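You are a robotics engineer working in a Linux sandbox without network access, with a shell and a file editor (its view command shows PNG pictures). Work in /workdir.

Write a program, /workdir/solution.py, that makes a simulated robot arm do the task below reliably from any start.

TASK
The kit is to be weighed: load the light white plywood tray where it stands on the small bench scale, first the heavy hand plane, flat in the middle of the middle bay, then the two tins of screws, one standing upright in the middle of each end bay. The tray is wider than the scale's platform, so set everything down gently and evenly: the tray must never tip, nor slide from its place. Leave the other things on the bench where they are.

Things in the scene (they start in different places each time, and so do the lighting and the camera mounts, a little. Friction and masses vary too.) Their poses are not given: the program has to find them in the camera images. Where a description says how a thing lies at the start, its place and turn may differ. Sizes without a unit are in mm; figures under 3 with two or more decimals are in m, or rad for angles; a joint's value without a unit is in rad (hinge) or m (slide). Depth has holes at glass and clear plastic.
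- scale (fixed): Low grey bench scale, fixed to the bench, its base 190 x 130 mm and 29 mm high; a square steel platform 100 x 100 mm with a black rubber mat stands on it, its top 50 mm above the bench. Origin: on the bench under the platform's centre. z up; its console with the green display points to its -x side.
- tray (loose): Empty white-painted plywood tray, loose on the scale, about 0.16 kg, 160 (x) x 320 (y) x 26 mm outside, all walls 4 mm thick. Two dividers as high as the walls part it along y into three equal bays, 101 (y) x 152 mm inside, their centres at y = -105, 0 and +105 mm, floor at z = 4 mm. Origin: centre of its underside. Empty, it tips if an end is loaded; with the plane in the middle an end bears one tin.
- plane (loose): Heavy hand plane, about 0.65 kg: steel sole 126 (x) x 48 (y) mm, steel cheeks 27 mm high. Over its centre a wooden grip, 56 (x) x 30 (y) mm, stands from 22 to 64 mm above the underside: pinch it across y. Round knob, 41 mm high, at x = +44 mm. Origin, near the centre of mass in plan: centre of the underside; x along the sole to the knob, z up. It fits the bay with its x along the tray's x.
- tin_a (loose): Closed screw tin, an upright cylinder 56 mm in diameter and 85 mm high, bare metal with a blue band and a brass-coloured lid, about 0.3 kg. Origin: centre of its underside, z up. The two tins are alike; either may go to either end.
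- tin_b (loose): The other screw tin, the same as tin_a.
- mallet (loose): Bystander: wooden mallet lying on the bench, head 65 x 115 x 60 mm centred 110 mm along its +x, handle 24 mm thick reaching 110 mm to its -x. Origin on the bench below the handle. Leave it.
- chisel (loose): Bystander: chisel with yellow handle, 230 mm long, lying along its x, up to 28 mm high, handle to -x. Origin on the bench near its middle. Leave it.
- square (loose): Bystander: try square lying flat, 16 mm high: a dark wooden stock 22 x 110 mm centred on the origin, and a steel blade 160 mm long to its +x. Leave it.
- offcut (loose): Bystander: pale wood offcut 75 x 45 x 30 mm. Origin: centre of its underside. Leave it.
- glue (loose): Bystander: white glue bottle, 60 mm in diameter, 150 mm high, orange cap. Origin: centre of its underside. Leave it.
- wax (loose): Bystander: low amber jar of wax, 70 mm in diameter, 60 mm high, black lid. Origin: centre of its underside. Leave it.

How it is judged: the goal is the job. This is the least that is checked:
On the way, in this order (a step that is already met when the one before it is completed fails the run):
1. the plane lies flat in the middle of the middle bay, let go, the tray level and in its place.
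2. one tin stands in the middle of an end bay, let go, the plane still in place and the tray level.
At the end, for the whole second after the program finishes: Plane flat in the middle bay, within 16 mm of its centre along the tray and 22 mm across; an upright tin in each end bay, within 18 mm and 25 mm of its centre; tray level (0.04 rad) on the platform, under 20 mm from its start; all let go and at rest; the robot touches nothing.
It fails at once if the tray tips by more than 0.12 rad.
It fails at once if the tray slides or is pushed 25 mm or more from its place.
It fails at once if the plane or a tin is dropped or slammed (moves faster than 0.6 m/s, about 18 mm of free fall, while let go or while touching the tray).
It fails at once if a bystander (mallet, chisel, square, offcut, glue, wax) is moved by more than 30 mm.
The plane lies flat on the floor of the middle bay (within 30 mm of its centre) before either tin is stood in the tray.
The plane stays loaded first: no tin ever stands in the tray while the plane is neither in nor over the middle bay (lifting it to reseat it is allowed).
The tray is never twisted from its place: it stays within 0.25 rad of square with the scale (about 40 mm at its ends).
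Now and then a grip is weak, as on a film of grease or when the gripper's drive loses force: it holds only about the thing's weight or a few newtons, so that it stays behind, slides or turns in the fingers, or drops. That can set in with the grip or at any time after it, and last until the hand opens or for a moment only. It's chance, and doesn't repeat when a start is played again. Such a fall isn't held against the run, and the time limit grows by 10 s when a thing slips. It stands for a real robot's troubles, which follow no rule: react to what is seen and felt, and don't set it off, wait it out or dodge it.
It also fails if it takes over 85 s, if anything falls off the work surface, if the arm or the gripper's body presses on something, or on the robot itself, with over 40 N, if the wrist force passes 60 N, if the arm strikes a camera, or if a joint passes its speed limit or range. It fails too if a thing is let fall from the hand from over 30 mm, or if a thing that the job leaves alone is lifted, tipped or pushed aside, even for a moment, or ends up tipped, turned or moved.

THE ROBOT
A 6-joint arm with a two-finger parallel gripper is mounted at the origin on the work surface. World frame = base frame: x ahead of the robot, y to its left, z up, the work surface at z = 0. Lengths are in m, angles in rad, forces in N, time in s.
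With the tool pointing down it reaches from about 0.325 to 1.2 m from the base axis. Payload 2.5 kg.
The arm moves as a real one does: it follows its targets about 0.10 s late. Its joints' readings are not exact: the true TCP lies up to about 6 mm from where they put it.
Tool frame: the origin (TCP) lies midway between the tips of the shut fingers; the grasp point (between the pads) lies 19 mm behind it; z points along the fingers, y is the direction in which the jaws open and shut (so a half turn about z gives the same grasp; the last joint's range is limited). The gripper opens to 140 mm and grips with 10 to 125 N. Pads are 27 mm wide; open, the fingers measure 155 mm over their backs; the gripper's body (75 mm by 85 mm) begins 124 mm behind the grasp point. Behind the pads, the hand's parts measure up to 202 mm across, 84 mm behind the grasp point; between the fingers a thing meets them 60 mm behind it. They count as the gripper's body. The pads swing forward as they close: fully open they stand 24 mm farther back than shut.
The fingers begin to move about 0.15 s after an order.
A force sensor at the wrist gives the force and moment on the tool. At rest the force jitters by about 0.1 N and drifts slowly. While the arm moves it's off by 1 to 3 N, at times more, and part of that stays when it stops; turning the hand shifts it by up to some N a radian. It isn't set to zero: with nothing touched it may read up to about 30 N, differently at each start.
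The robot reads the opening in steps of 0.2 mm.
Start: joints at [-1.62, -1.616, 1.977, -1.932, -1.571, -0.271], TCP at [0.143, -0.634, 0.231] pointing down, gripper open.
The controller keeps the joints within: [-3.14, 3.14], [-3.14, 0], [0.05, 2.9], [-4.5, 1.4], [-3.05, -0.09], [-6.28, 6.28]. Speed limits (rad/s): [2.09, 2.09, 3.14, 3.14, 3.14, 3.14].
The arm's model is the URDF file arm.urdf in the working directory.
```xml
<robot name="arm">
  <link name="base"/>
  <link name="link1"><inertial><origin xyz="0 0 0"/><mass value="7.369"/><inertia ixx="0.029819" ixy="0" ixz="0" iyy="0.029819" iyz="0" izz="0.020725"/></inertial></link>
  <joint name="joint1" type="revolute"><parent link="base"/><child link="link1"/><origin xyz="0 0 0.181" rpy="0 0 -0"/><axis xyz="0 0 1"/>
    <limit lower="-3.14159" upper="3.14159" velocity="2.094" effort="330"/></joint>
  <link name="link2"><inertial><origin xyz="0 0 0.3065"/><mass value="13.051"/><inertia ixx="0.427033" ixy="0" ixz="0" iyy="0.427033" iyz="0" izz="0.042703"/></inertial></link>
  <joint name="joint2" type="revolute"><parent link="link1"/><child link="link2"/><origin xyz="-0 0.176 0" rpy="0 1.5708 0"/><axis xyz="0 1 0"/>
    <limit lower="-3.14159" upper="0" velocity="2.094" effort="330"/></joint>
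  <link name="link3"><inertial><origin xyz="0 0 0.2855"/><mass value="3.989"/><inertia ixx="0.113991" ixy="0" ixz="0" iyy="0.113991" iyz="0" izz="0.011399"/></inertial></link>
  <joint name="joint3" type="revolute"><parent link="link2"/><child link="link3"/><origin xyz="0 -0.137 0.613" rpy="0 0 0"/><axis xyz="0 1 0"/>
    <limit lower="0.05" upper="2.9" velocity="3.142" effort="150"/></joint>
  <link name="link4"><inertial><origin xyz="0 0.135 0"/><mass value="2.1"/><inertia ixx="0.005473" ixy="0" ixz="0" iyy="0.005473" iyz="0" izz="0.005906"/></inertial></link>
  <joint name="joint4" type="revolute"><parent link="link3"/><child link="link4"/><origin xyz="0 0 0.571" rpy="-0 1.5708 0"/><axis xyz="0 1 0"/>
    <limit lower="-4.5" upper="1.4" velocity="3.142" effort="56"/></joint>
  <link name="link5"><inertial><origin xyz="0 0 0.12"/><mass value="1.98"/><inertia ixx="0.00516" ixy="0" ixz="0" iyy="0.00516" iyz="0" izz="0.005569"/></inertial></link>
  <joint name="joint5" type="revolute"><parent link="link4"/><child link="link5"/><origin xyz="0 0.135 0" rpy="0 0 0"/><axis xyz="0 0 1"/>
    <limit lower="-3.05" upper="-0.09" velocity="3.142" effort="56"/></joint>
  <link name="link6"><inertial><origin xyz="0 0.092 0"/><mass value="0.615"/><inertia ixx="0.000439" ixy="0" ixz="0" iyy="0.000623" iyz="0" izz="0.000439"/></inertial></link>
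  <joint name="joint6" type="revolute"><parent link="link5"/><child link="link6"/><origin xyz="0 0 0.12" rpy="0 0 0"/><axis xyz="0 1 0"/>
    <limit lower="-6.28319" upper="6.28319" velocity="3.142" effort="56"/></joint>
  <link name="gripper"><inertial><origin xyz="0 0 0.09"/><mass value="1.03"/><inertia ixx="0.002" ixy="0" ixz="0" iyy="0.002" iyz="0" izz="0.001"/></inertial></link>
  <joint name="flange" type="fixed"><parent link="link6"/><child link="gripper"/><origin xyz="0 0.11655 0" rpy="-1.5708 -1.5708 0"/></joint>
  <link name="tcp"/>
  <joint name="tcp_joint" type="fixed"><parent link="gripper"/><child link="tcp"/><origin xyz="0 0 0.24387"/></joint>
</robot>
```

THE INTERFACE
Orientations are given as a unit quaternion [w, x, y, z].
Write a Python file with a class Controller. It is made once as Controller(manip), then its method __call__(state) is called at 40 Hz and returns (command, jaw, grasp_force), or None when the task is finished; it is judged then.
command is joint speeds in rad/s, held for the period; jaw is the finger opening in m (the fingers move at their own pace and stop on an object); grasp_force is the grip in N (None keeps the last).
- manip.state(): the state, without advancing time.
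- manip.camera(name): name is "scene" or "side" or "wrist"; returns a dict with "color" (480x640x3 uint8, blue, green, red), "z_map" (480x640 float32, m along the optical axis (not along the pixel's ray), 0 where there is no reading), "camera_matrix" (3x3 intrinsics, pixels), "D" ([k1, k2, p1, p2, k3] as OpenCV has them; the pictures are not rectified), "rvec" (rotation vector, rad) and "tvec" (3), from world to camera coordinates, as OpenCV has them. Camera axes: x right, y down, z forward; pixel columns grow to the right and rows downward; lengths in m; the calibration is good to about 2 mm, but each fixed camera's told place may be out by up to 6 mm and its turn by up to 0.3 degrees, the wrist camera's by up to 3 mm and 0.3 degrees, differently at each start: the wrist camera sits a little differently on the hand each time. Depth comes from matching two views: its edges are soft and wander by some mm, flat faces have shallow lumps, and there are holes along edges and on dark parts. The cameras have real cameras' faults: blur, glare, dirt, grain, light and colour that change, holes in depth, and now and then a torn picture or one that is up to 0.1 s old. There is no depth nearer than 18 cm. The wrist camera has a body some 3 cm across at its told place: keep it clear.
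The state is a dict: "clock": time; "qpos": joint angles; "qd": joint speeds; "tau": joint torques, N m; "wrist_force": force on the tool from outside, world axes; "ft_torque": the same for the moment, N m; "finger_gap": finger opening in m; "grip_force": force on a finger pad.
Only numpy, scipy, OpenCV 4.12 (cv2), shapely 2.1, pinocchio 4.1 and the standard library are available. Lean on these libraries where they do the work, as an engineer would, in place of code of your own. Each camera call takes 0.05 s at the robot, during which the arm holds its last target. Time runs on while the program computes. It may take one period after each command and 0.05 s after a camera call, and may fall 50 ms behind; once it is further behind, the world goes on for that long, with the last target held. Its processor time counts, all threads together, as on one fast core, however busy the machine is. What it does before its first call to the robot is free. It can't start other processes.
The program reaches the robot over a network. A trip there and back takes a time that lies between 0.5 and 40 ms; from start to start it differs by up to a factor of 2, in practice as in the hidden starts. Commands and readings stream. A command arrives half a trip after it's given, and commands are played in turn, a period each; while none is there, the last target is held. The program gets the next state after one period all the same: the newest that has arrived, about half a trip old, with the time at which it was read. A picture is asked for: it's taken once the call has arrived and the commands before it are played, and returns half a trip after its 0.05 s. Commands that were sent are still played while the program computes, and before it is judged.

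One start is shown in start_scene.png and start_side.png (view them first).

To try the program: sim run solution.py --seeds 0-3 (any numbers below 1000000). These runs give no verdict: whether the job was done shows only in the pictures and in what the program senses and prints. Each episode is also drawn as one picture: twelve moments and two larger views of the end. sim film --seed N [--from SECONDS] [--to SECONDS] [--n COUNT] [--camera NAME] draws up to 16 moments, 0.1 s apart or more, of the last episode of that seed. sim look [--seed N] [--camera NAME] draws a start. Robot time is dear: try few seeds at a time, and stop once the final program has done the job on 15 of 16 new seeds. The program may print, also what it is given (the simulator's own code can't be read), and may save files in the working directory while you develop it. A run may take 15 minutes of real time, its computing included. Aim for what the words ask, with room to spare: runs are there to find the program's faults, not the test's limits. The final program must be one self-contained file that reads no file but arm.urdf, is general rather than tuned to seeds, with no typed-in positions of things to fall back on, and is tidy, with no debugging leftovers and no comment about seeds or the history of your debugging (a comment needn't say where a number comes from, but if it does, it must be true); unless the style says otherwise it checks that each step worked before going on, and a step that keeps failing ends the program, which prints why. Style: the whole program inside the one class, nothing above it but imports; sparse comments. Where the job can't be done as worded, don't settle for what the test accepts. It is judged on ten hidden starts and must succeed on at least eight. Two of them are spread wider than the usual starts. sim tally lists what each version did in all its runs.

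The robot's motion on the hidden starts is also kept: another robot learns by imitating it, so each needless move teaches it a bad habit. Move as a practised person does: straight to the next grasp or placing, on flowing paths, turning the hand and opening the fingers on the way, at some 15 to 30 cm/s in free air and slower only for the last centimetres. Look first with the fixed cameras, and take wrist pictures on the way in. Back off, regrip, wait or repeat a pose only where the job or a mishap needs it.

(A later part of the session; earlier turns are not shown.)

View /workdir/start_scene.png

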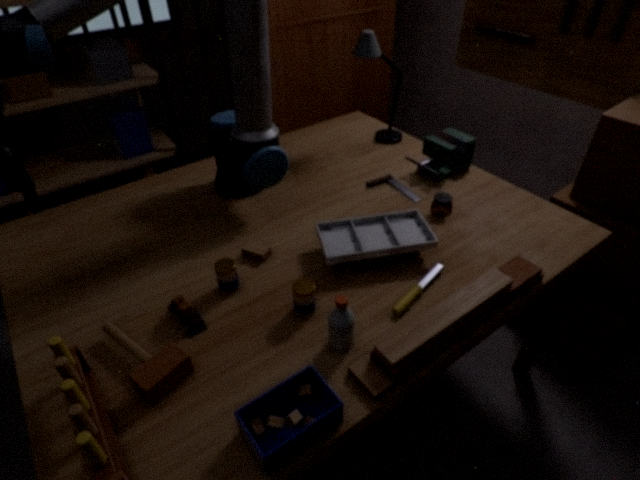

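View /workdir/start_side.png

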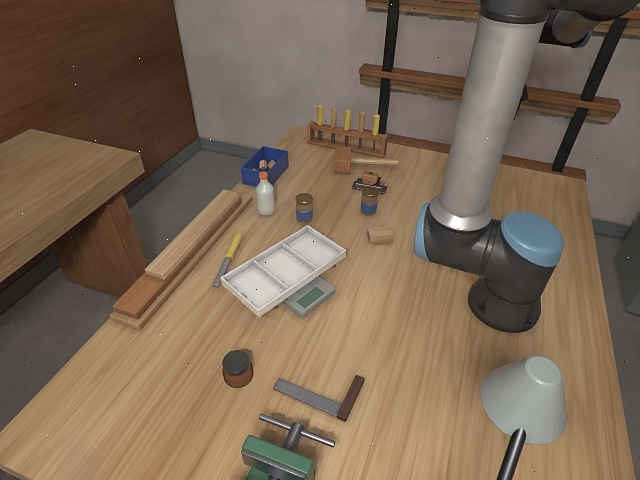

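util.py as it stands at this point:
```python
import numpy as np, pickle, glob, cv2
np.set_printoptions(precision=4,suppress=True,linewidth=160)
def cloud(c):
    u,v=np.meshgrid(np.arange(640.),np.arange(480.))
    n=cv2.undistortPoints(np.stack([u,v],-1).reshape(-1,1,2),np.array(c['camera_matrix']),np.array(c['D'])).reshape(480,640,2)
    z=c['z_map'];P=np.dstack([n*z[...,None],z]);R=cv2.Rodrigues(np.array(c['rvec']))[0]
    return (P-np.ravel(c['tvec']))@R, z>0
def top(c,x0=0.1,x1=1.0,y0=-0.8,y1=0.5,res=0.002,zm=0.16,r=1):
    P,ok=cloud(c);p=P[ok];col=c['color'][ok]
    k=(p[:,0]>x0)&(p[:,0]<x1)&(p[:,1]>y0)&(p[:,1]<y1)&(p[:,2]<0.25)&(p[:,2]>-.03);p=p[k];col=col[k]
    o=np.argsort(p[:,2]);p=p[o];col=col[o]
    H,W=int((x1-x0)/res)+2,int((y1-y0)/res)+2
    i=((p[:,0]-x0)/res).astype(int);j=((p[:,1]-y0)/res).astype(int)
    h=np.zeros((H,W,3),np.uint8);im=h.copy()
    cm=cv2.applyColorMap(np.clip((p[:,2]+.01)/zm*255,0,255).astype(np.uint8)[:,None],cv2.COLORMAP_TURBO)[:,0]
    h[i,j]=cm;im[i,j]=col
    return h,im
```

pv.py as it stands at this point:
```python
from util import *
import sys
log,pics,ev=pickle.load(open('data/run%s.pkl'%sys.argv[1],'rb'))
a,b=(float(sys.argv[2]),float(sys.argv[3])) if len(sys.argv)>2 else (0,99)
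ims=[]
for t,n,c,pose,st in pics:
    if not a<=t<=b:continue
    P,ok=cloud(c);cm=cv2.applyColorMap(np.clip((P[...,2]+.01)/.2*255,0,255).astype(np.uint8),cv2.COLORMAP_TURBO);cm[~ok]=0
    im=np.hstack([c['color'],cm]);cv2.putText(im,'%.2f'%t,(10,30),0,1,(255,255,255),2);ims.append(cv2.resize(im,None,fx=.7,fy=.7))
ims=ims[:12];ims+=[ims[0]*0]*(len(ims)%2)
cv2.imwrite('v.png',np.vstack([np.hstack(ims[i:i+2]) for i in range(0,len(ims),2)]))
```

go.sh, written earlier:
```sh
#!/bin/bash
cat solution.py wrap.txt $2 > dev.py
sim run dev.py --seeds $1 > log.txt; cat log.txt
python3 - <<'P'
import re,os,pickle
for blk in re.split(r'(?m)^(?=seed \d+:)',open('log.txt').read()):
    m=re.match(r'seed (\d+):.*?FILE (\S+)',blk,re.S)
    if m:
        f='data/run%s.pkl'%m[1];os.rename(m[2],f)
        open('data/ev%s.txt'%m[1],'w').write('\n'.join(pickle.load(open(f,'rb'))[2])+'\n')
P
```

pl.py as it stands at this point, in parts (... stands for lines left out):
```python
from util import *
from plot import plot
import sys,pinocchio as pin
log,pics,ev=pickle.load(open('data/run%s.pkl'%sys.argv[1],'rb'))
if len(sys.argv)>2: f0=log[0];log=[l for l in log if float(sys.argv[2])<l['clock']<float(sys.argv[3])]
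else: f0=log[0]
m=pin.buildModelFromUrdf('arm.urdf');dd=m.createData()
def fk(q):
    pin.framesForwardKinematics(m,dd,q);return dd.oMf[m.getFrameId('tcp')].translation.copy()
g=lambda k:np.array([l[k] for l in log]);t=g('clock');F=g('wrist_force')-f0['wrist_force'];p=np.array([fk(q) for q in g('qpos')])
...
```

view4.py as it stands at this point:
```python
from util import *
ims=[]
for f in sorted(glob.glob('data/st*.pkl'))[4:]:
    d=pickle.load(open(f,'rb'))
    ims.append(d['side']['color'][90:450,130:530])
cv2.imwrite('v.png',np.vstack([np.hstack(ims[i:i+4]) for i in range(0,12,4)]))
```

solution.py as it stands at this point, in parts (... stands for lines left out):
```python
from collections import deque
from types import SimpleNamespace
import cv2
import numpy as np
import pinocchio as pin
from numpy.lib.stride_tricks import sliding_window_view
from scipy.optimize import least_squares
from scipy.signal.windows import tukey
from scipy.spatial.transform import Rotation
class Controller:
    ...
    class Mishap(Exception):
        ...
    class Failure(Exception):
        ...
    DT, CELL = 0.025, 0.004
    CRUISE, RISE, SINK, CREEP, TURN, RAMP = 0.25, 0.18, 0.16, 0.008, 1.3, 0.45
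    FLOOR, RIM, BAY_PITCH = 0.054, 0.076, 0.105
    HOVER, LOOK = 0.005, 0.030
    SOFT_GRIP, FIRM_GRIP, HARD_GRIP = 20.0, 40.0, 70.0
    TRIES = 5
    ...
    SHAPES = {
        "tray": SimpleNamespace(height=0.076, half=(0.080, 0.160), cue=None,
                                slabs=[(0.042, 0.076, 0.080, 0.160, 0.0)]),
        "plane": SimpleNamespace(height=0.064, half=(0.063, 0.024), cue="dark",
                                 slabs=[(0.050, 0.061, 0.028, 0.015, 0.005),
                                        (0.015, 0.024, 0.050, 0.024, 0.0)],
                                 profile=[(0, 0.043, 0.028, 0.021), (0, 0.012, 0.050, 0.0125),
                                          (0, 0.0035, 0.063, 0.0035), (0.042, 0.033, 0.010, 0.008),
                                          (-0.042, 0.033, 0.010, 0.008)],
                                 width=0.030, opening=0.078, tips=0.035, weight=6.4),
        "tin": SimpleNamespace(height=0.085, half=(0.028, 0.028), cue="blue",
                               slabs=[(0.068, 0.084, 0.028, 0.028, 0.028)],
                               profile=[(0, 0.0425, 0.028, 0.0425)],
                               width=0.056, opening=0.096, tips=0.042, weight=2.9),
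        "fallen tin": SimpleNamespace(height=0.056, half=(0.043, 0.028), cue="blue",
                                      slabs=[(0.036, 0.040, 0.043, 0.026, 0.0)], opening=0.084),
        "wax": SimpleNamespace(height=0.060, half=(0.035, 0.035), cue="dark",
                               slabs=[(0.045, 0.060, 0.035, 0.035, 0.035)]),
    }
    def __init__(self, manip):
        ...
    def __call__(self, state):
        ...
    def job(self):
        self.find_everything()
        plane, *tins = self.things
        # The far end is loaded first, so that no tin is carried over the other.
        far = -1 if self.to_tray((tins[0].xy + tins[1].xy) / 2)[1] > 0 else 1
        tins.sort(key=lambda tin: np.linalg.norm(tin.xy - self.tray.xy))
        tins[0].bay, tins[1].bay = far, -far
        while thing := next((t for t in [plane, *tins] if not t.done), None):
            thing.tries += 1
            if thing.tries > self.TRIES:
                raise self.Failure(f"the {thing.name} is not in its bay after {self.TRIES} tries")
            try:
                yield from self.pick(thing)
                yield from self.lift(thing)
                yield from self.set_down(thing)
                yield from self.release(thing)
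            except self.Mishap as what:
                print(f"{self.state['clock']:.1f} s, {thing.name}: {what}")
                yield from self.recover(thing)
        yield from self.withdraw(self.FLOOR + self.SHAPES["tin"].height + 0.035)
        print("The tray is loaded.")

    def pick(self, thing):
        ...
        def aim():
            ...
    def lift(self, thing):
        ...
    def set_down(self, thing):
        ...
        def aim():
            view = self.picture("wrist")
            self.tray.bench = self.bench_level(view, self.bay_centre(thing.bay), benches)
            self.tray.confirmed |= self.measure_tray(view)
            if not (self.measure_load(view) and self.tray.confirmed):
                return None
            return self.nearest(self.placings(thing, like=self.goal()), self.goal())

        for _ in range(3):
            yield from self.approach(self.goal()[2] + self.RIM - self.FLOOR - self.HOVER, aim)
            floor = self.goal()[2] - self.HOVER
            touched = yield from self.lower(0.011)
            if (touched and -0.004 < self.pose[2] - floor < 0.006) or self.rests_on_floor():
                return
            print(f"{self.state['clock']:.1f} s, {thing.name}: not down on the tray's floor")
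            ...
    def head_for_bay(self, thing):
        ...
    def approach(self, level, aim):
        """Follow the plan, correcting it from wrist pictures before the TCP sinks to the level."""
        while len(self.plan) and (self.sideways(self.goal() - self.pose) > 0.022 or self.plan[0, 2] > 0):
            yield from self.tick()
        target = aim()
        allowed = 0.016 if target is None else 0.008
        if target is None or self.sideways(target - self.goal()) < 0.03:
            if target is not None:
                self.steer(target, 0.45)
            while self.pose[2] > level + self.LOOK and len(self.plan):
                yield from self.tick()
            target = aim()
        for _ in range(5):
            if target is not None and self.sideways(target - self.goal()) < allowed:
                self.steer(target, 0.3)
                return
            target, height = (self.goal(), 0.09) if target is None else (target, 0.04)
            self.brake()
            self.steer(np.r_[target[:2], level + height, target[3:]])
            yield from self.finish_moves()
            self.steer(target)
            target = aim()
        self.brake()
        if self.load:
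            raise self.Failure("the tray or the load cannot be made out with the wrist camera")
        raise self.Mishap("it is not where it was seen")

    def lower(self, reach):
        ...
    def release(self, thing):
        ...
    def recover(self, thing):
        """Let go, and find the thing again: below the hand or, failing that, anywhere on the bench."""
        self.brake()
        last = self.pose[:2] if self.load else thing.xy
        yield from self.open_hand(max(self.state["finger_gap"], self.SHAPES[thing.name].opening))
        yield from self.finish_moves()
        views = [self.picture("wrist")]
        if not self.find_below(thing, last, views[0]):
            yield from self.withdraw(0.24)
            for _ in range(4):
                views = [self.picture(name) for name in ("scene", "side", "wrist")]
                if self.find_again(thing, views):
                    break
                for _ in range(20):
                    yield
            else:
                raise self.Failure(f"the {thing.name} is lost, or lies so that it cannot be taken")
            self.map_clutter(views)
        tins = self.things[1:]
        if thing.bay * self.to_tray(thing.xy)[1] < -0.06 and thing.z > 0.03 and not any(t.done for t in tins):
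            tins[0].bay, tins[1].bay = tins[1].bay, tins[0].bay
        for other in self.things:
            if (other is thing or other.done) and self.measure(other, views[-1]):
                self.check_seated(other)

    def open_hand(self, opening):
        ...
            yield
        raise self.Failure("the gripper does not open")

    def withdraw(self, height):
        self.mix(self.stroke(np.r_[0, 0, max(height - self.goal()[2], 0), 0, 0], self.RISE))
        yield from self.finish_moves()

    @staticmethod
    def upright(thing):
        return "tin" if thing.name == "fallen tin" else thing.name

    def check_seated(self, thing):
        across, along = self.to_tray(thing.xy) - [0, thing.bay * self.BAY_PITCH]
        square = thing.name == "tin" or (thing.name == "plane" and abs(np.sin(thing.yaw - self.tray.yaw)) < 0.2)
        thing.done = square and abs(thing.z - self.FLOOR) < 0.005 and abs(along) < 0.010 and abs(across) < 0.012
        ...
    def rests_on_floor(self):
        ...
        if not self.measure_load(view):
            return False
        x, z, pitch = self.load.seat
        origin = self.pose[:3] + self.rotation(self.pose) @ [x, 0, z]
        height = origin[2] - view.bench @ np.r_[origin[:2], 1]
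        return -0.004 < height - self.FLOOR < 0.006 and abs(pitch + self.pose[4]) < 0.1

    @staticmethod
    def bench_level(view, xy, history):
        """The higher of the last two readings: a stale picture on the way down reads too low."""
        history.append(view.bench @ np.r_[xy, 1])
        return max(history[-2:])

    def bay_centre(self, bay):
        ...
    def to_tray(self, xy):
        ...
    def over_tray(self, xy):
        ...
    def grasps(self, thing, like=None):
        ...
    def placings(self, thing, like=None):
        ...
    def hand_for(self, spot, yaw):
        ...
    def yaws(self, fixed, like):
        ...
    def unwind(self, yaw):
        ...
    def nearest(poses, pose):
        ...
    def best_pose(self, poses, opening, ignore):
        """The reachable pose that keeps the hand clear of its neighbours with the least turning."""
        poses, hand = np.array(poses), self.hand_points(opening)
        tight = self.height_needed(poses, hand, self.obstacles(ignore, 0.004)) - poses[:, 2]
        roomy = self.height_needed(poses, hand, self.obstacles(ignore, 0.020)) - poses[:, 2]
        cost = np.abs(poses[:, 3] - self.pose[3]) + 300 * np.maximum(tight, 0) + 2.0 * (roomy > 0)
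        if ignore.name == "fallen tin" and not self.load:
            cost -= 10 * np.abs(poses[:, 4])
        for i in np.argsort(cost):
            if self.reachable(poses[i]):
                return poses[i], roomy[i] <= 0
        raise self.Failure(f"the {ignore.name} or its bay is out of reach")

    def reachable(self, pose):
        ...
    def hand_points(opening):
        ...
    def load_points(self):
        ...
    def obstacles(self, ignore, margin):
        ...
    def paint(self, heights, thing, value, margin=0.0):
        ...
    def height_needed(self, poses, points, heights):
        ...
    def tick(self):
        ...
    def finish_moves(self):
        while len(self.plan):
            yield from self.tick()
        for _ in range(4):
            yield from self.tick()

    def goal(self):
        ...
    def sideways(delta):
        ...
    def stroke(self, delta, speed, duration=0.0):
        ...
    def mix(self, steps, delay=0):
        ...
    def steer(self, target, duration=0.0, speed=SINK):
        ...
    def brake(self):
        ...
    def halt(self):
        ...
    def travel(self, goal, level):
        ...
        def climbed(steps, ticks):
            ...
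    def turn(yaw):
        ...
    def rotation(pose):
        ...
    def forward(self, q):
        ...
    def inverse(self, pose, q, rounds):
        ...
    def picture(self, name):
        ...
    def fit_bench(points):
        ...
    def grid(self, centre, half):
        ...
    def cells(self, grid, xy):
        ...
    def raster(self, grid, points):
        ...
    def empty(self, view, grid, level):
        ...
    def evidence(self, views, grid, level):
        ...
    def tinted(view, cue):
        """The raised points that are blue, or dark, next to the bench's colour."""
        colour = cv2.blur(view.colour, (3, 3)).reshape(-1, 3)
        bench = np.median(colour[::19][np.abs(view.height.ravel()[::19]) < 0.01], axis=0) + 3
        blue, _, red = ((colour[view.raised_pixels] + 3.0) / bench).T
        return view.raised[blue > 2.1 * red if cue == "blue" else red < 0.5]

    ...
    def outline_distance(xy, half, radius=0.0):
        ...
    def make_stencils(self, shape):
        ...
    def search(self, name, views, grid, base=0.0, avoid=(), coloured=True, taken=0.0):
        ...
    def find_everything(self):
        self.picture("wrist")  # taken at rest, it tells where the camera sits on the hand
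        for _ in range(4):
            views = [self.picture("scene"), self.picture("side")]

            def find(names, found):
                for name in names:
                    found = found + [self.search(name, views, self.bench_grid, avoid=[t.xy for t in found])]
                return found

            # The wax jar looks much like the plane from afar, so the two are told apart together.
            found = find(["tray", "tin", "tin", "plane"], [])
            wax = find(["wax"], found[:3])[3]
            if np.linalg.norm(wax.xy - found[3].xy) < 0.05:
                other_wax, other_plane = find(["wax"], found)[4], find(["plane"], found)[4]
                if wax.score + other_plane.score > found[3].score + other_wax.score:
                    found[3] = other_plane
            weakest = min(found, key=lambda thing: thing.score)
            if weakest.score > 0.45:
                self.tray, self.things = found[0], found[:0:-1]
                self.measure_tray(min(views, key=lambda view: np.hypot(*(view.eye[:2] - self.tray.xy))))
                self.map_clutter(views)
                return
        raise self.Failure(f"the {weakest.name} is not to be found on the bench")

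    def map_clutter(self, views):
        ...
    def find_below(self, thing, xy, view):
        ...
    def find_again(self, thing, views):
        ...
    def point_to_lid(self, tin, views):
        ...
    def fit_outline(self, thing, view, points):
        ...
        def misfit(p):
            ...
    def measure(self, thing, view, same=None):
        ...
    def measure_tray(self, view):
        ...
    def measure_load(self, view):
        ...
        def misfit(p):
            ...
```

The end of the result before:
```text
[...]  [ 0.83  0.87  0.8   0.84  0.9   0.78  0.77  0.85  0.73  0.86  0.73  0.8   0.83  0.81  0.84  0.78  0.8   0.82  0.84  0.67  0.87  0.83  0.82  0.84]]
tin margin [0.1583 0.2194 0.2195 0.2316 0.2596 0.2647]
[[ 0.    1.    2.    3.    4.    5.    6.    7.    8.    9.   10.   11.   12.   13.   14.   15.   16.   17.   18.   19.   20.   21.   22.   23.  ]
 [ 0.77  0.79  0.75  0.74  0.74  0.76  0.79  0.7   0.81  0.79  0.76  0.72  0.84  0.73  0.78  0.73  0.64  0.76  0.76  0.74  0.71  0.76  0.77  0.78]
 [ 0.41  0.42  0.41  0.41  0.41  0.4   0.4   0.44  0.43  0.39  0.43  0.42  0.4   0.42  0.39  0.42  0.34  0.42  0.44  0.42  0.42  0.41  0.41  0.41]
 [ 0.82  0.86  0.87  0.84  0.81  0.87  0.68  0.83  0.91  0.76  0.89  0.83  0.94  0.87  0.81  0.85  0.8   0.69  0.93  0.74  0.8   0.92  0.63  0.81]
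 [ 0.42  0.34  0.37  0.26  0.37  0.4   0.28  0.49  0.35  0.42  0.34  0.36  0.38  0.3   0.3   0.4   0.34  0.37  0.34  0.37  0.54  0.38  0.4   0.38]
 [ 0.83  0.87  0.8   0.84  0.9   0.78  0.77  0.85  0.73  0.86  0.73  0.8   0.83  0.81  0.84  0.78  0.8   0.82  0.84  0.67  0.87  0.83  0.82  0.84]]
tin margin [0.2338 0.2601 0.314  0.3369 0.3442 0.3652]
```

```bash
cd /workdir; sed -i 's/(0.068, 0.084, 0.028/(0.074, 0.084, 0.028/' solution.py; cat > t6.py <<'E'
from util import *
from solution import Controller
rng=np.random.default_rng(0);res=[]
for s in range(16,24):
    log,pics,ev=pickle.load(open('data/run%s.pkl'%s,'rb'));d={n:c for t,n,c,p,q in pics[:3]}
    class M:
        def state(s):return pics[0][4]
        def camera(s,n):return d[n]
    c=Controller(M());c.find_everything();d['wrist']=pics[6][2];c.state=pics[6][4];v=c.picture('wrist');c.measure_tray(v);c.measure_tray(v);xy,yaw=c.tray.xy,c.tray.yaw
    r=[]
    for k in range(8):
        a=rng.uniform(0,6.3);c.tray.xy=xy+.035*np.r_[np.cos(a),np.sin(a)];c.tray.yaw=yaw+rng.uniform(-.12,.12)
        ok=c.measure_tray(v);r.append(round(np.linalg.norm(c.tray.xy-xy)*1000,1) if ok else -1)
    print(s,np.array(r))
E
OMP_NUM_THREADS=1 python3 t6.py
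cat > injD.txt <<'E'
    # plane: slides at lift, then dropped just above the bench; first tin slides at lift; second stays behind
    def inject(s,st,r):
        L=s.load
        if not L: return r
        if not hasattr(L,'n'): L.n=0
        L.n+=1;t=L.thing;loose=(r[0],L.shape.width+.002,r[2]);first=not any(x.done for x in s.things[1:])
        if t.bay==0 and t.tries==1 and L.n<10: return loose
        if t.bay==0 and t.tries==2 and 17<L.n<26: return loose
        if t.bay!=0 and t.tries==1 and L.n<(10 if first else 24): return loose
        return r
E
./go.sh 24-25 injD.txt | grep -v -E "FILE|printed"; python3 pl.py 24; sim tally | tail -2
```

View /workdir/p.png

```text
16 [0.4 0.5 0.3 0.4 0.1 0.3 0.4 0.1]
17 [0.3 0.3 1.1 0.1 0.7 0.6 0.6 0.5]
18 [0.2 0.5 0.5 0.3 0.2 0.4 0.1 0.4]
19 [0.3 0.4 0.3 0.4 0.5 0.3 0.2 0.2]
20 [0.2 0.6 0.1 0.2 0.2 0.2 0.2 0.2]
21 [0.1 0.1 0.1 0.1 0.3 0.3 0.1 0.1]
22 [0.2 0.2 0.7 1.  0.6 0.2 0.4 0.1]
23 [0.4 0.1 0.2 0.6 0.3 0.1 0.1 0.3]
seed 24: ran (40.68 s, 0.17 s of it while the program computed)
  peaks (forces smoothed over 0.04 s; joint_speed as a share of its limit): {'wrist_N': 11.63, 'joint_speed': 0.26}
    6.2 s, plane: the grip is weak, so it was put back
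    8.3 s, plane: it slipped out of the fingers
    14.9 s, plane: seated 2 mm off centre
    20.6 s, tin: the grip is weak, so it was put back
    26.0 s, tin: seated 4 mm off centre
    31.6 s, tin: it slipped out of the fingers
    38.3 s, tin: seated 3 mm off centre
    The tray is loaded.
seed 25: ran (35.86 s, 0.3 s of it while the program computed)
  peaks (forces smoothed over 0.04 s; joint_speed as a share of its limit): {'wrist_N': 9.57, 'joint_speed': 0.24}
    5.6 s, plane: the grip is weak, so it was put back
    7.7 s, plane: it slipped out of the fingers
    14.0 s, plane: seated 3 mm off centre
    19.0 s, tin: the grip is weak, so it was put back
    23.7 s, tin: seated 3 mm off centre
    27.8 s, tin: it slipped out of the fingers
    33.4 s, tin: seated 2 mm off centre
    The tray is loaded.
seed 24 drawn, picture: /workdir/pics/film_44_24.png
seed 25 drawn, picture: /workdir/pics/film_44_25.png
2 run
version 11, dev.py: 2 runs, on seeds 24-25; peak wrist force 12 N, highest fall 26 mm, largest shift of a thing to be left alone 0 mm
The program as it stands hasn't run.
```

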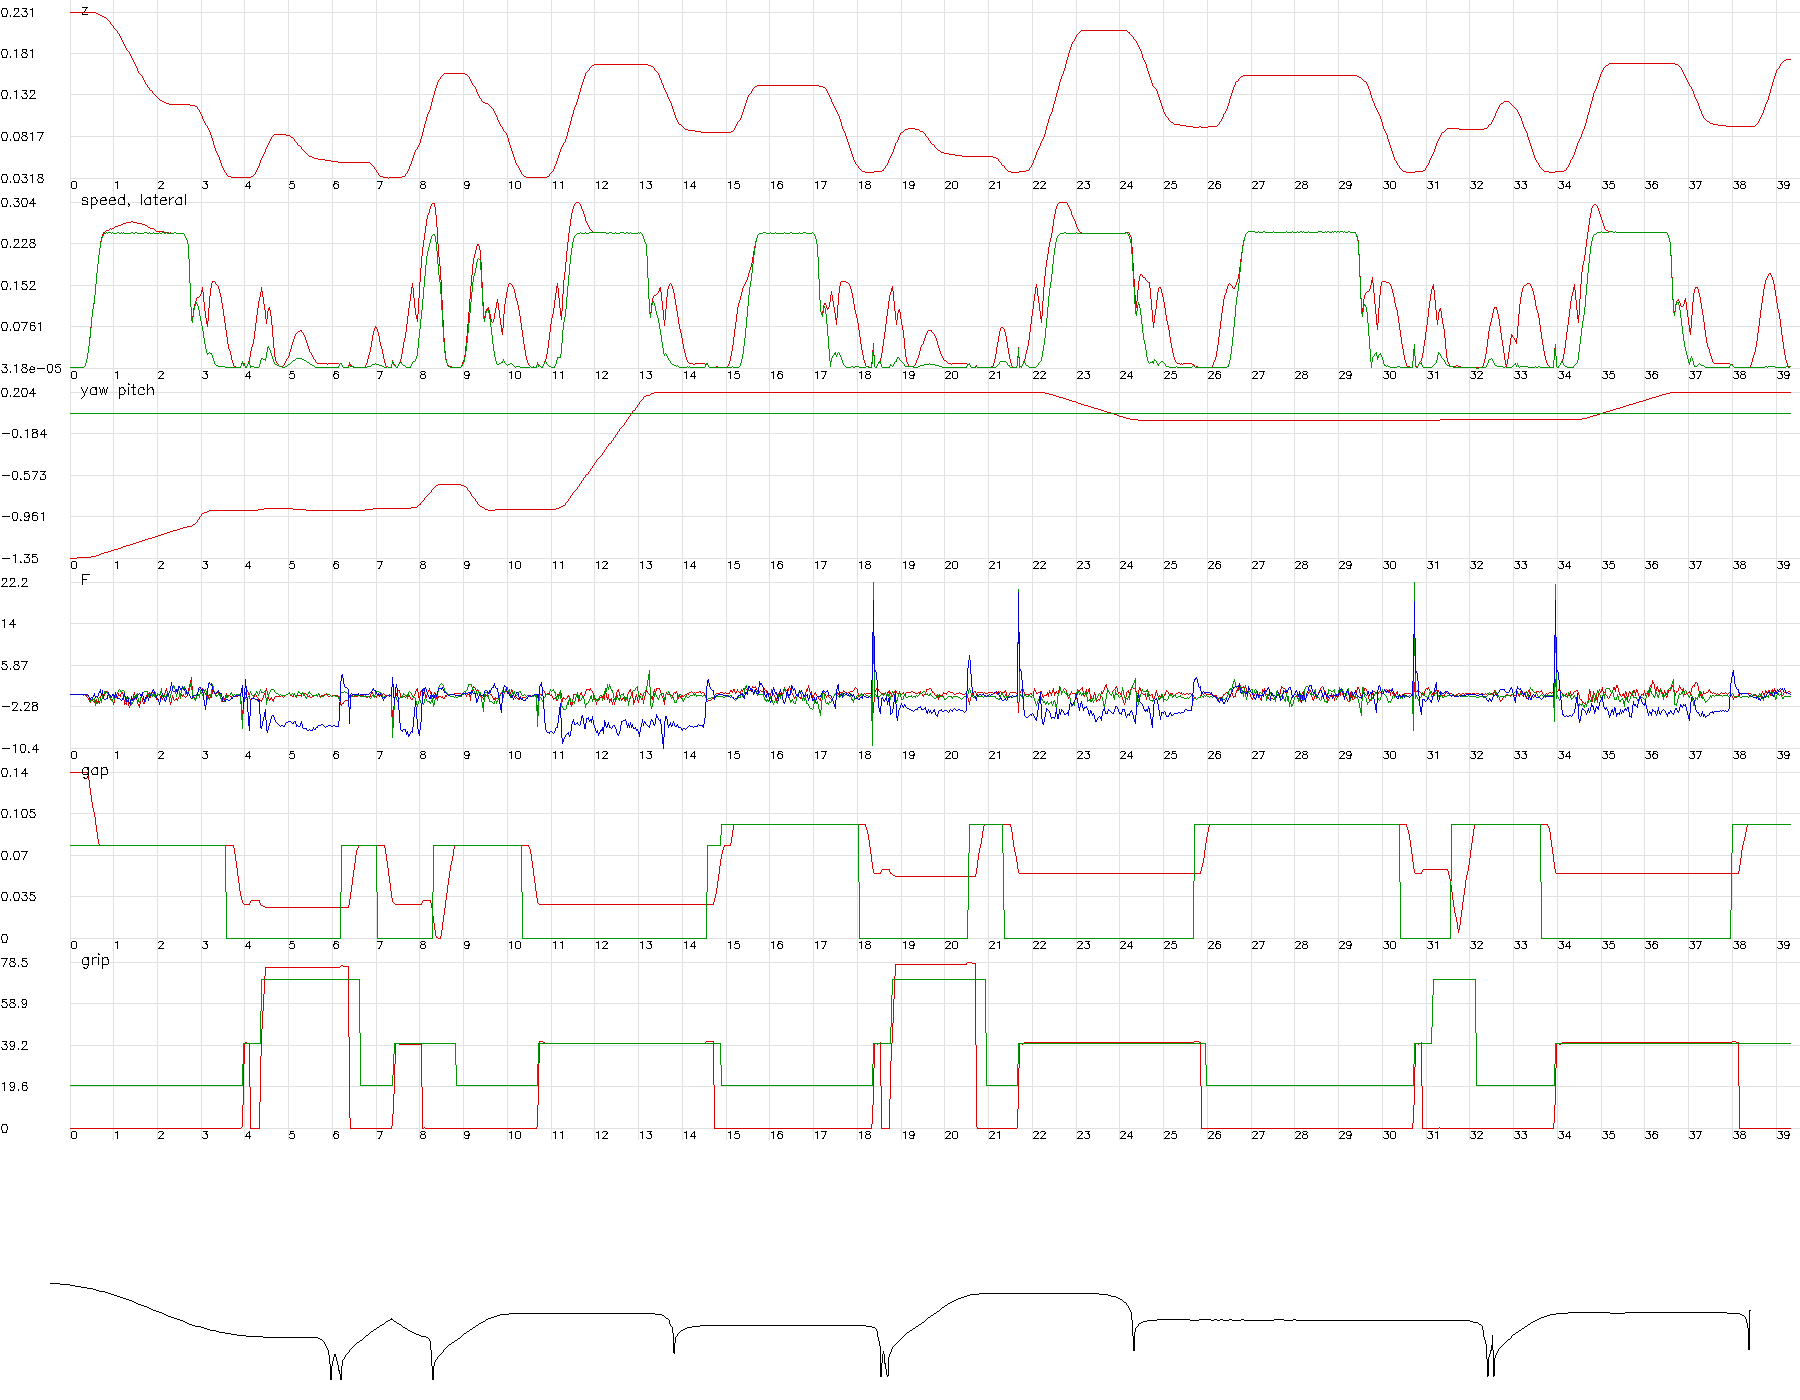

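```bash
cd /workdir; cat ed2.py - > e.py <<'E'
rep("        roomy = self.height_needed(poses, hand, self.obstacles(ignore, 0.020))","        roomy = self.height_needed(poses, hand, self.obstacles(ignore, 0.012 if self.load else 0.020))")
open('solution.py','w').write(s)
E
python3 e.py
cat > injE.txt <<'E'
    def inject(s,st,r):
        L=s.load
        if not L: return r
        if not hasattr(L,'n'): L.n=0
        L.n+=1;t=L.thing;first=not any(x.done for x in s.things[1:])
        if t.bay!=0 and t.tries==1 and not first and 28<L.n<36: return (r[0],L.shape.width+.004,r[2])
        return r
E
./go.sh 26-27 injE.txt | grep -v -E "FILE|printed"; grep -h fallen data/ev2[67].txt | cut -c1-110; sim tally | tail -2; awk 'length>120' solution.py; python3 -m pyflakes solution.py 2>&1 | head
```

```text
seed 26: ran (33.47 s, 0.23 s of it while the program computed)
  peaks (forces smoothed over 0.04 s; joint_speed as a share of its limit): {'wrist_N': 9.48, 'joint_speed': 0.49}
    8.3 s, plane: seated 3 mm off centre
    16.8 s, tin: seated 1 mm off centre
    22.6 s, tin: it slipped out of the fingers
    31.8 s, tin: seated 3 mm off centre
    The tray is loaded.
seed 27: ran (41.45 s, 0.24 s of it while the program computed)
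  peaks (forces smoothed over 0.04 s; joint_speed as a share of its limit): {'wrist_N': 10.74, 'joint_speed': 0.62}
    6.8 s, plane: it is not where it was seen
    15.1 s, plane: seated 3 mm off centre
    24.0 s, tin: seated 2 mm off centre
    30.1 s, tin: it slipped out of the fingers
    39.8 s, tin: seated 3 mm off centre
    The tray is loaded.
seed 26 drawn, picture: /workdir/pics/film_46_26.png
seed 27 drawn, picture: /workdir/pics/film_46_27.png
2 run
24.15   search fallen tin [ 0.608 -0.32 ] base 0.0 score 0.9939
24.15   search fallen tin [ 0.028 -0.04 ] base 0.054 score 0.4655
24.15   search fallen tin [ 0.606 -0.318] base 0.0 score 0.9884
24.15 measure fallen tin True [ 0.6045 -0.3158] moved [-3.482   4.1915] yaw 5.4003 z -0.0005 bench -0.0039
24.15 SEATED fallen tin False [ -37.1249 -487.1463] -0.0005
25.61   search fallen tin [ 0.5945 -0.3178] base -0.0005 score 0.7679
25.61 measure fallen tin True [ 0.602  -0.3181] moved [-2.5674 -2.2493] yaw 5.3787 z -0.0006 bench -0.0022
25.93   search fallen tin [ 0.592  -0.3121] base -0.0006 score 0.8484
25.93 measure fallen tin True [ 0.5996 -0.3181] moved [-2.3231 -0.0292] yaw 5.3191 z -0.0005 bench -0.0019
31.67   search fallen tin [ 0.44  -0.344] base 0.0 score 0.9982
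31.67   search fallen tin [ 0.044 -0.036] base 0.054 score 0.3389
31.67   search fallen tin [ 0.442 -0.338] base 0.0 score 0.9946
31.67 measure fallen tin True [ 0.4412 -0.3362] moved [1.1602 7.7591] yaw 4.6413 z -0.0004 bench -0.0061
31.67 SEATED fallen tin False [121.3255 520.0904] -0.0004
33.19   search fallen tin [ 0.4432 -0.3342] base -0.0004 score 0.9234
33.19 measure fallen tin True [ 0.4402 -0.3407] moved [-0.9638 -4.453 ] yaw 4.6563 z -0.0 bench -0.002
33.57   search fallen tin [ 0.4462 -0.3387] base -0.0 score 0.8533
33.57 measure fallen tin True [ 0.4413 -0.3416] moved [ 1.0865 -0.9286] yaw 4.6698 z -0.0005 bench -0.0013
version 12, dev.py: 2 runs, on seeds 26-27; peak wrist force 11 N, highest fall 82 mm, largest shift of a thing to be left alone 0 mm
The program as it stands hasn't run.
            print(f"{self.state['clock']:.1f} s, {thing.name}: seated {1000 * np.hypot(across, along):.0f} mm off centre")
```

```bash
cd /workdir; head -36 data/ev27.txt | cut -c1-110; python3 pv.py 27 0 8.5
```

View /workdir/v.png

```text
0.00   search tray [0.596 0.276] base 0.0 score 0.8343
0.00   search tin [ 0.504 -0.272] base 0.0 score 0.9797
0.00   search tin [ 0.412 -0.372] base 0.0 score 0.9156
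0.00   search plane [ 0.692 -0.132] base 0.0 score 0.7286
0.00   search wax [ 0.692 -0.136] base 0.0 score 0.8155
0.00   search wax [0.58  0.512] base 0.0 score 0.5746
0.00   search plane [ 0.944 -0.292] base 0.0 score 0.5245
0.00 tray True [0.5904 0.2803] moved [-5.632   4.3231] yaw 3.1053 bench -0.0028
3.94   search plane [ 0.922 -0.262] base 0.0 score 0.4146
3.94 measure plane False [ 0.944 -0.292] moved [0. 0.] yaw 1.885 z 0.0 bench -0.0003
4.29   search plane [ 0.838 -0.318] base 0.0 score 0.4146
4.29 measure plane False [ 0.944 -0.292] moved [0. 0.] yaw 1.885 z 0.0 bench 0.001
5.37   search plane [ 0.85  -0.282] base 0.0 score 0.383
5.37 measure plane False [ 0.944 -0.292] moved [0. 0.] yaw 1.885 z 0.0 bench -0.0011
5.72   search plane [ 0.854 -0.278] base 0.0 score 0.3791
5.72 measure plane False [ 0.944 -0.292] moved [0. 0.] yaw 1.885 z 0.0 bench -0.0011
6.08   search plane [ 0.854 -0.278] base 0.0 score 0.3748
6.08 measure plane False [ 0.944 -0.292] moved [0. 0.] yaw 1.885 z 0.0 bench -0.0009
6.42   search plane [ 0.834 -0.378] base 0.0 score 0.3874
6.42 measure plane False [ 0.944 -0.292] moved [0. 0.] yaw 1.885 z 0.0 bench -0.0006
6.78   search plane [ 0.854 -0.278] base 0.0 score 0.3905
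6.78 measure plane False [ 0.944 -0.292] moved [0. 0.] yaw 1.885 z 0.0 bench -0.0011
7.15   search plane [ 0.838 -0.298] base 0.0 score 0.4214
7.15 measure plane False [ 0.944 -0.292] moved [0. 0.] yaw 0.0 z 0.0 bench -0.0016
7.15   search plane [ 0.862 -0.266] base 0.054 score 0.3567
7.15 measure plane False [ 0.944 -0.292] moved [0. 0.] yaw 0.0 z 0.054 bench -0.0016
8.22   search plane [ 0.692 -0.132] base 0.0 score 0.6981
8.22   search plane [ 0.076 -0.004] base 0.054 score 0.4886
8.22   search plane [ 0.586 -0.134] base 0.0 score 0.3275
8.22 measure plane False [ 0.692 -0.132] moved [0. 0.] yaw 0.5236 z 0.0 bench -0.0008
9.78   search plane [ 0.694 -0.126] base 0.0 score 0.8645
9.78 measure plane True [ 0.6929 -0.1224] moved [0.854  9.6251] yaw 0.476 z 0.0007 bench -0.0042
10.30   search plane [ 0.6949 -0.1244] base 0.0007 score 0.7906
10.30 measure plane True [ 0.6933 -0.1235] moved [ 0.4063 -1.1108] yaw 0.4633 z 0.0007 bench -0.0045
11.56 load True [-0.0016 -0.0355  0.0024]
13.33 tray True [0.59   0.2843] moved [-0.4109  3.9421] yaw 3.0966 bench -0.004
```

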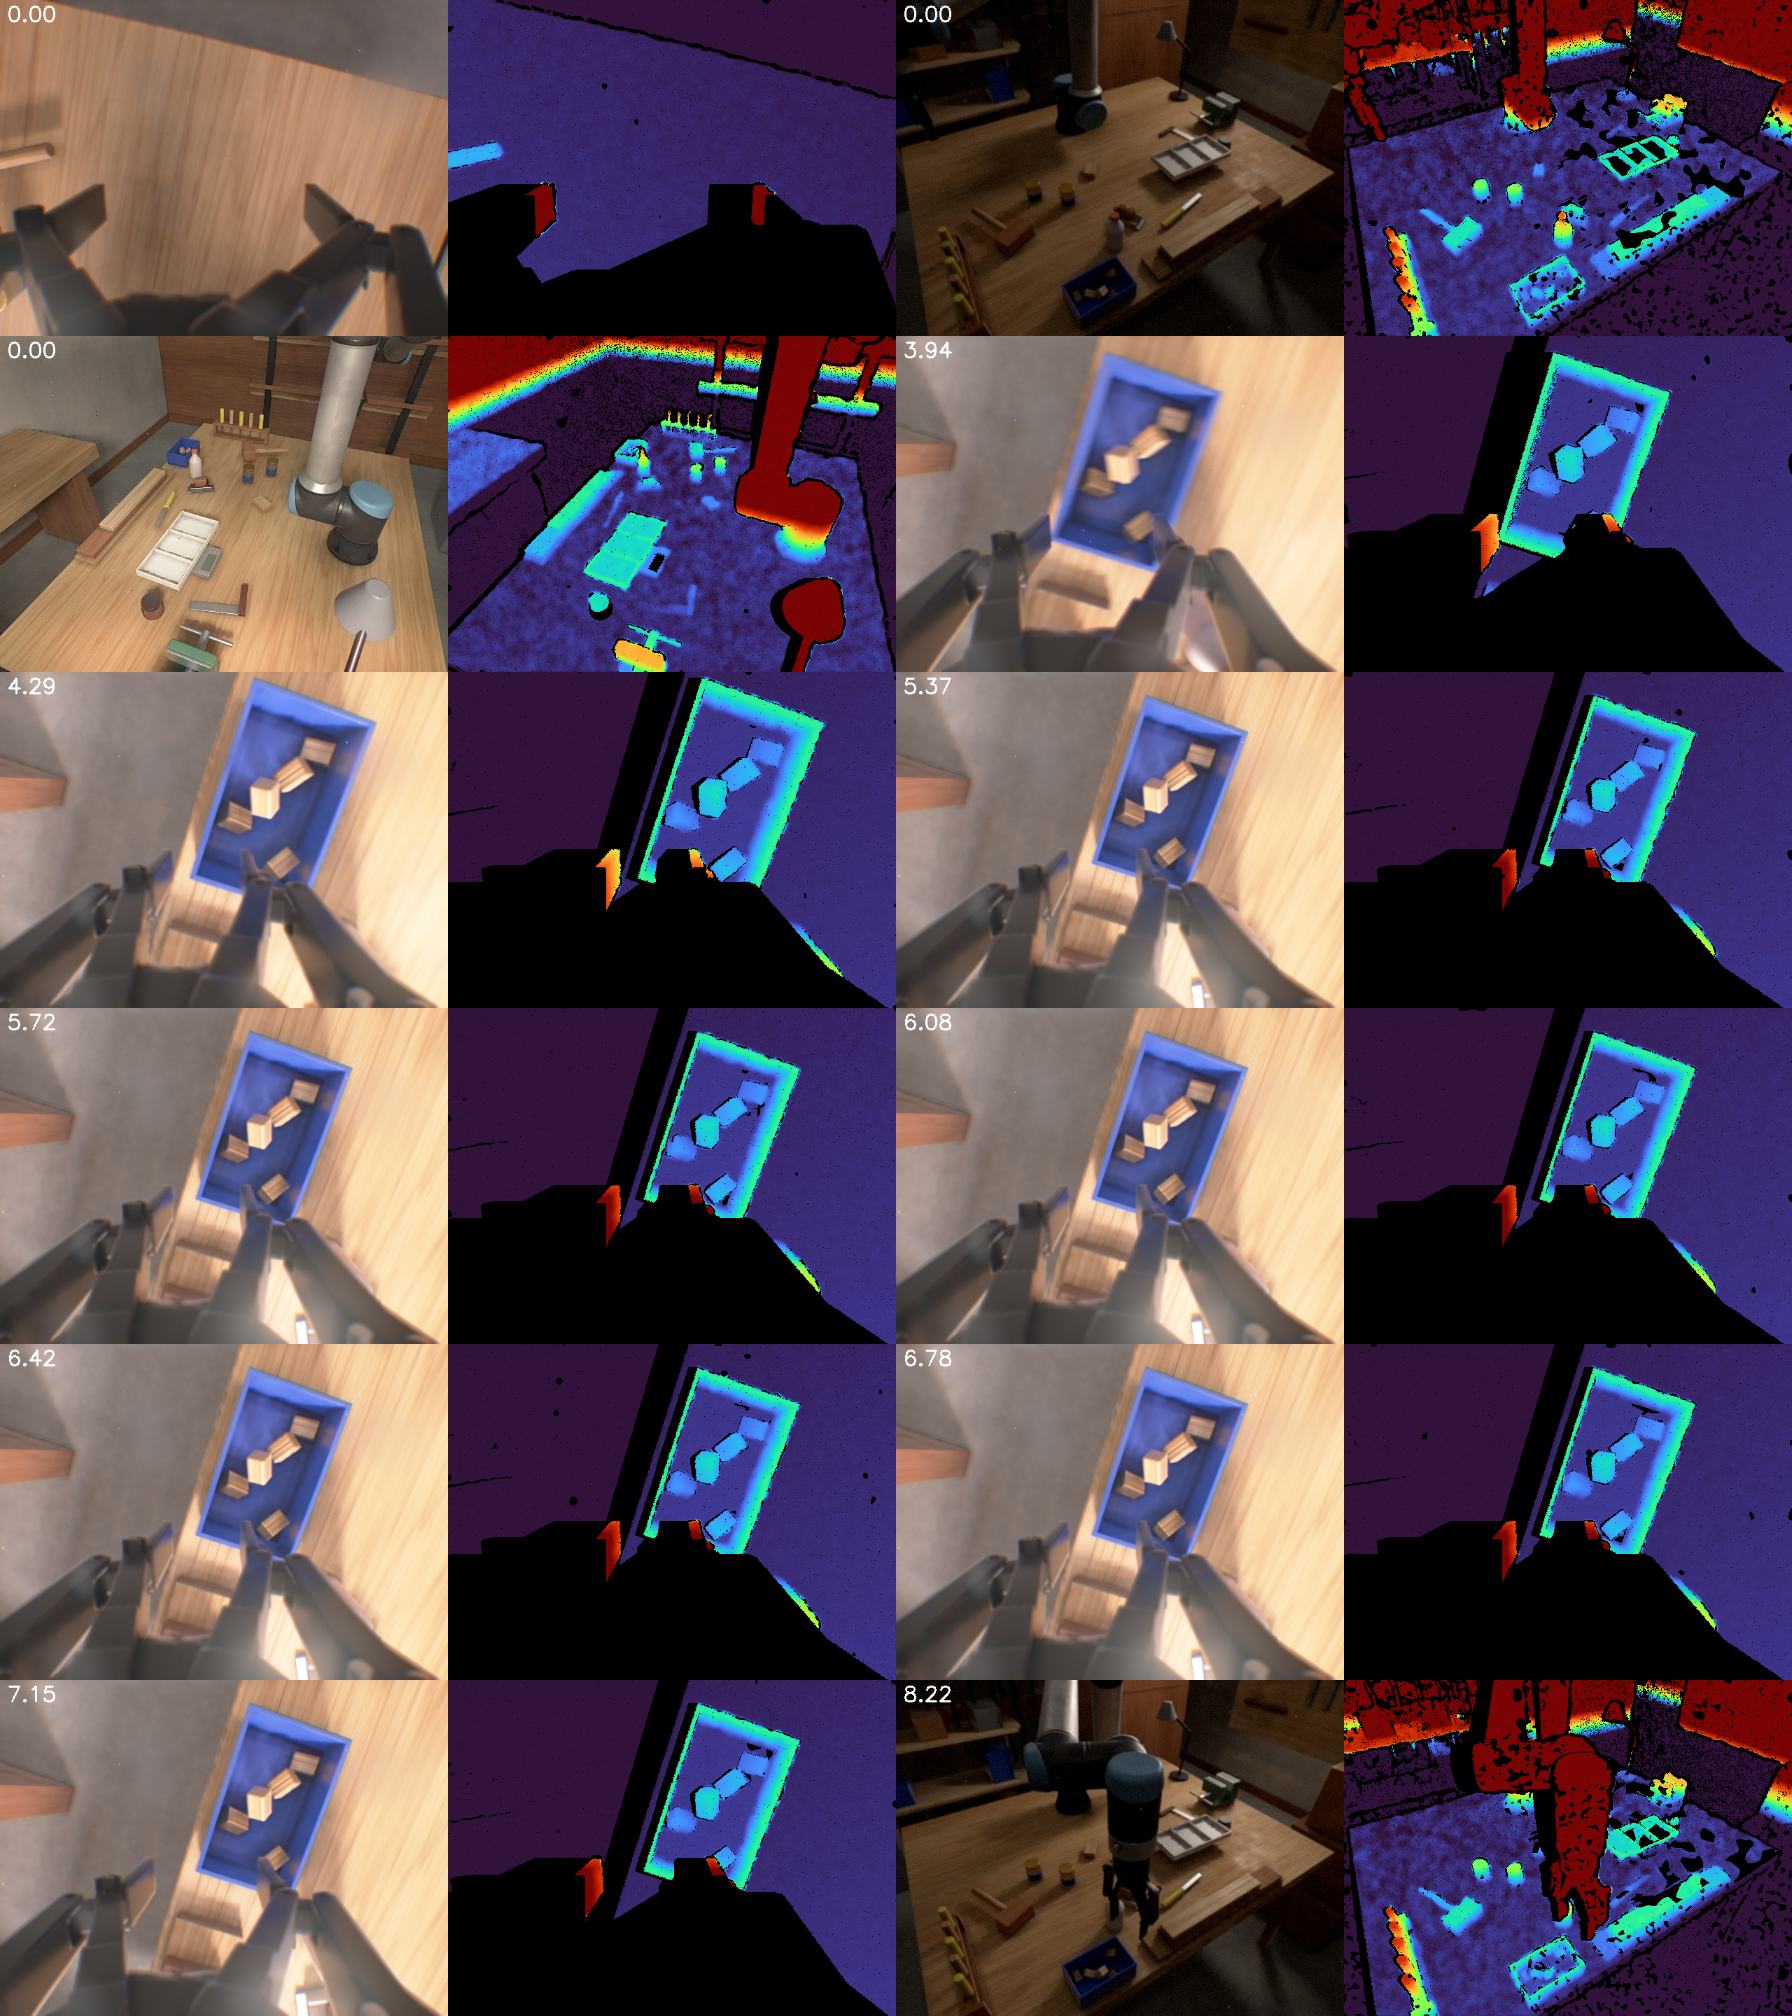

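```bash
cd /workdir; cat ed2.py - > e.py <<'E'
between('''            # The wax jar looks''','''            weakest''','''            found = find(["tray", "tin", "tin", "plane"], [])
            rival = find(["plane"], found)[4]
            if rival.score > found[3].score - 0.1:
                # From afar the wax jar can pass for the plane: the likelier pairing of the two wins.
                as_wax = [self.search("wax", views, self.grid(t.xy, 0.06)).score for t in (found[3], rival)]
                if rival.score + as_wax[0] > found[3].score + as_wax[1] and rival.score > 0.62:
                    found[3] = rival
''')
rep('''        return view.raised[blue > 2.1 * red if cue == "blue" else red < 0.5]''','''        return view.raised[blue > 2.1 * red if cue == "blue" else (red < 0.5) & (blue < 2.1 * red)]''')
rep('''        for _ in range(5):
            if target is not None and''','''        for _ in range(4):
            if target is not None and''')
rep('''            print(f"{self.state['clock']:.1f} s, {thing.name}: seated {1000 * np.hypot(across, along):.0f} mm off centre")''','''            self.report(thing, f"seated {1000 * np.hypot(across, along):.0f} mm off centre")''')
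rep('''print(f"{self.state['clock']:.1f} s, {thing.name}: {what}")''','''self.report(thing, what)''')
rep('''print(f"{self.state['clock']:.1f} s, {thing.name}: not down on the tray's floor")''','''self.report(thing, "not down on the tray's floor")''')
rep('''    @staticmethod
    def upright(''','''    def report(self, thing, news):
        print(f"{self.state['clock']:.1f} s, {thing.name}: {news}")

    @staticmethod
    def upright(''')
open('solution.py','w').write(s)
E
python3 e.py; cat > t7.py <<'E'
from util import *
import sys,glob
from solution import Controller
D={}
for f in sorted(glob.glob('data/st*.pkl')): D[int(f[7:10])]=pickle.load(open(f,'rb'))
for s in range(16,28):
    log,pics,ev=pickle.load(open('data/run%s.pkl'%s,'rb'));D[s]={n:c for t,n,c,p,q in pics[:3]};D[s]['state']=pics[0][4]
for s,d in D.items():
    class M:
        def state(s):return d['state']
        def camera(s,n):return d[n]
    c=Controller(M());c.find_everything();vs=[c.picture('scene'),c.picture('side')];av=[t.xy for t in c.things]+[c.tray.xy]
    p=c.things[0];r=c.search('plane',vs,c.bench_grid,avoid=av)
    out=[]
    for t in (p,r):
        x=[]
        for v in vs:
            col=cv2.blur(v.colour,(3,3)).reshape(-1,3);b=np.median(col[::19][np.abs(v.height.ravel()[::19])<.01],axis=0)+3
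            k=(np.hypot(*(v.raised[:,:2]-t.xy).T)<.025)&(v.raised[:,2]>.045)
            q=(np.median(col[v.raised_pixels[k]],axis=0)+3)/b if k.any() else np.zeros(3)+np.nan
            x+=[q[2],q[2]/q[0]]
        out.append('%s %.2f wax %.2f top %s'%(t.xy.round(2),t.score,c.search('wax',vs,c.grid(t.xy,.06)).score,np.round(x,2)))
    print(s,' | '.join(out))
E
OMP_NUM_THREADS=1 python3 t7.py
```

```text
0 [ 0.52 -0.19] 0.83 wax 0.65 top [0.74 1.71 0.69 1.26] | [ 0.85 -0.26] 0.58 wax 0.41 top [0.12 0.13 0.32 0.29]
1 [ 0.54 -0.25] 0.87 wax 0.72 top [0.58 2.02 0.74 1.22] | [0.63 0.48] 0.60 wax 0.86 top [0.17 0.73 0.43 0.64]
2 [ 0.54 -0.38] 0.80 wax 0.74 top [0.62 2.64 0.72 1.23] | [0.58 0.49] 0.55 wax 0.77 top [0.59 1.77 0.34 0.64]
3 [ 0.39 -0.42] 0.84 wax 0.73 top [0.44 2.87 0.53 1.27] | [0.64 0.52] 0.58 wax 0.88 top [0.98 1.06 0.36 0.73]
4 [ 0.56 -0.19] 0.90 wax 0.59 top [0.72 2.05 0.75 1.24] | [0.56 0.48] 0.51 wax 0.59 top [0.38 0.84 0.61 1.1 ]
5 [ 0.36 -0.22] 0.78 wax 0.76 top [0.41 3.03 0.71 1.4 ] | [0.66 0.48] 0.50 wax 0.65 top [0.1  0.76 0.43 0.75]
6 [ 0.52 -0.22] 0.77 wax 0.68 top [0.62 1.72 0.84 1.18] | [ 0.94 -0.3 ] 0.53 wax 0.44 top [0.14 0.18 0.25 0.25]
7 [ 0.38 -0.23] 0.85 wax 0.66 top [0.52 0.7  0.65 1.13] | [ 0.87 -0.44] 0.46 wax 0.48 top [0.13 0.09 0.28 0.25]
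8 [ 0.33 -0.29] 0.73 wax 0.61 top [0.64 1.36 0.67 1.17] | [0.63 0.48] 0.63 wax 0.82 top [0.91 0.6  0.39 0.67]
9 [ 0.45 -0.24] 0.86 wax 0.69 top [0.65 1.91 0.69 1.05] | [0.59 0.5 ] 0.57 wax 0.79 top [0.29 0.92 0.41 0.68]
10 [ 0.43 -0.22] 0.73 wax 0.70 top [0.78 1.91 0.84 1.11] | [0.6  0.49] 0.60 wax 0.80 top [0.63 0.51 0.52 0.69]
11 [ 0.55 -0.29] 0.80 wax 0.69 top [0.38 1.4  0.62 1.3 ] | [0.58 0.45] 0.46 wax 0.69 top [0.13 0.47 0.57 0.94]
12 [ 0.52 -0.18] 0.83 wax 0.83 top [0.78 1.24 0.6  1.44] | [0.6  0.44] 0.62 wax 0.89 top [0.46 0.64 0.46 0.65]
13 [ 0.56 -0.21] 0.81 wax 0.66 top [0.73 1.4  0.64 1.24] | [0.59 0.52] 0.53 wax 0.77 top [0.35 0.83 0.41 0.72]
14 [ 0.52 -0.38] 0.84 wax 0.48 top [0.88 1.55 0.73 1.2 ] | [0.6  0.44] 0.54 wax 0.66 top [0.34 1.28 0.4  0.69]
15 [ 0.42 -0.19] 0.78 wax 0.72 top [0.67 1.56 0.82 1.27] | [0.61 0.5 ] 0.50 wax 0.83 top [0.22 0.39 0.44 0.68]
16 [ 0.38 -0.26] 0.80 wax 0.63 top [0.55 1.64 0.65 1.37] | [0.56 0.45] 0.49 wax 0.81 top [0.21 0.64 0.42 0.67]
17 [ 0.59 -0.3 ] 0.82 wax 0.55 top [0.5  1.69 0.67 1.09] | [0.57 0.49] 0.59 wax 0.79 top [0.9  0.49 0.49 0.73]
18 [ 0.55 -0.22] 0.84 wax 0.59 top [1.03 1.18 0.87 1.17] | [0.53 0.43] 0.55 wax 0.85 top [0.27 0.44 0.45 0.7 ]
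19 [ 0.62 -0.29] 0.67 wax 0.58 top [0.75 1.75 0.81 1.18] | [ 0.85 -0.27] 0.58 wax 0.58 top [0.34 0.31 0.35 0.37]
20 [ 0.54 -0.21] 0.87 wax 0.55 top [0.65 0.81 0.72 1.13] | [0.56 0.46] 0.55 wax 0.84 top [0.45 0.45 0.4  0.65]
21 [ 0.43 -0.3 ] 0.83 wax 0.69 top [0.62 0.78 0.74 1.17] | [0.6  0.46] 0.52 wax 0.73 top [1.   0.33 0.44 0.67]
22 [ 0.55 -0.18] 0.82 wax 0.64 top [0.94 1.37 0.78 1.26] | [ 0.84 -0.27] 0.59 wax 0.59 top [0.13 0.24 0.26 0.31]
23 [ 0.54 -0.24] 0.84 wax 0.61 top [0.74 1.34 0.68 1.13] | [0.59 0.46] 0.58 wax 0.78 top [0.23 0.29 0.37 0.69]
24 [ 0.58 -0.27] 0.81 wax 0.54 top [0.67 2.22 0.69 1.2 ] | [ 0.94 -0.29] 0.49 wax 0.55 top [0.08 0.14 0.29 0.27]
25 [ 0.52 -0.43] 0.92 wax 0.66 top [0.48 0.72 0.66 1.2 ] | [0.62 0.49] 0.61 wax 0.89 top [0.28 0.42 0.3  0.64]
26 [ 0.61 -0.17] 0.86 wax 0.70 top [0.67 1.71 0.73 1.26] | [0.6  0.48] 0.57 wax 0.87 top [0.19 0.43 0.47 0.82]
27 [ 0.69 -0.13] 0.73 wax 0.81 top [0.83 1.46 0.83 1.15] | [ 0.94 -0.29] 0.53 wax 0.48 top [0.15 0.12 0.32 0.3 ]
```

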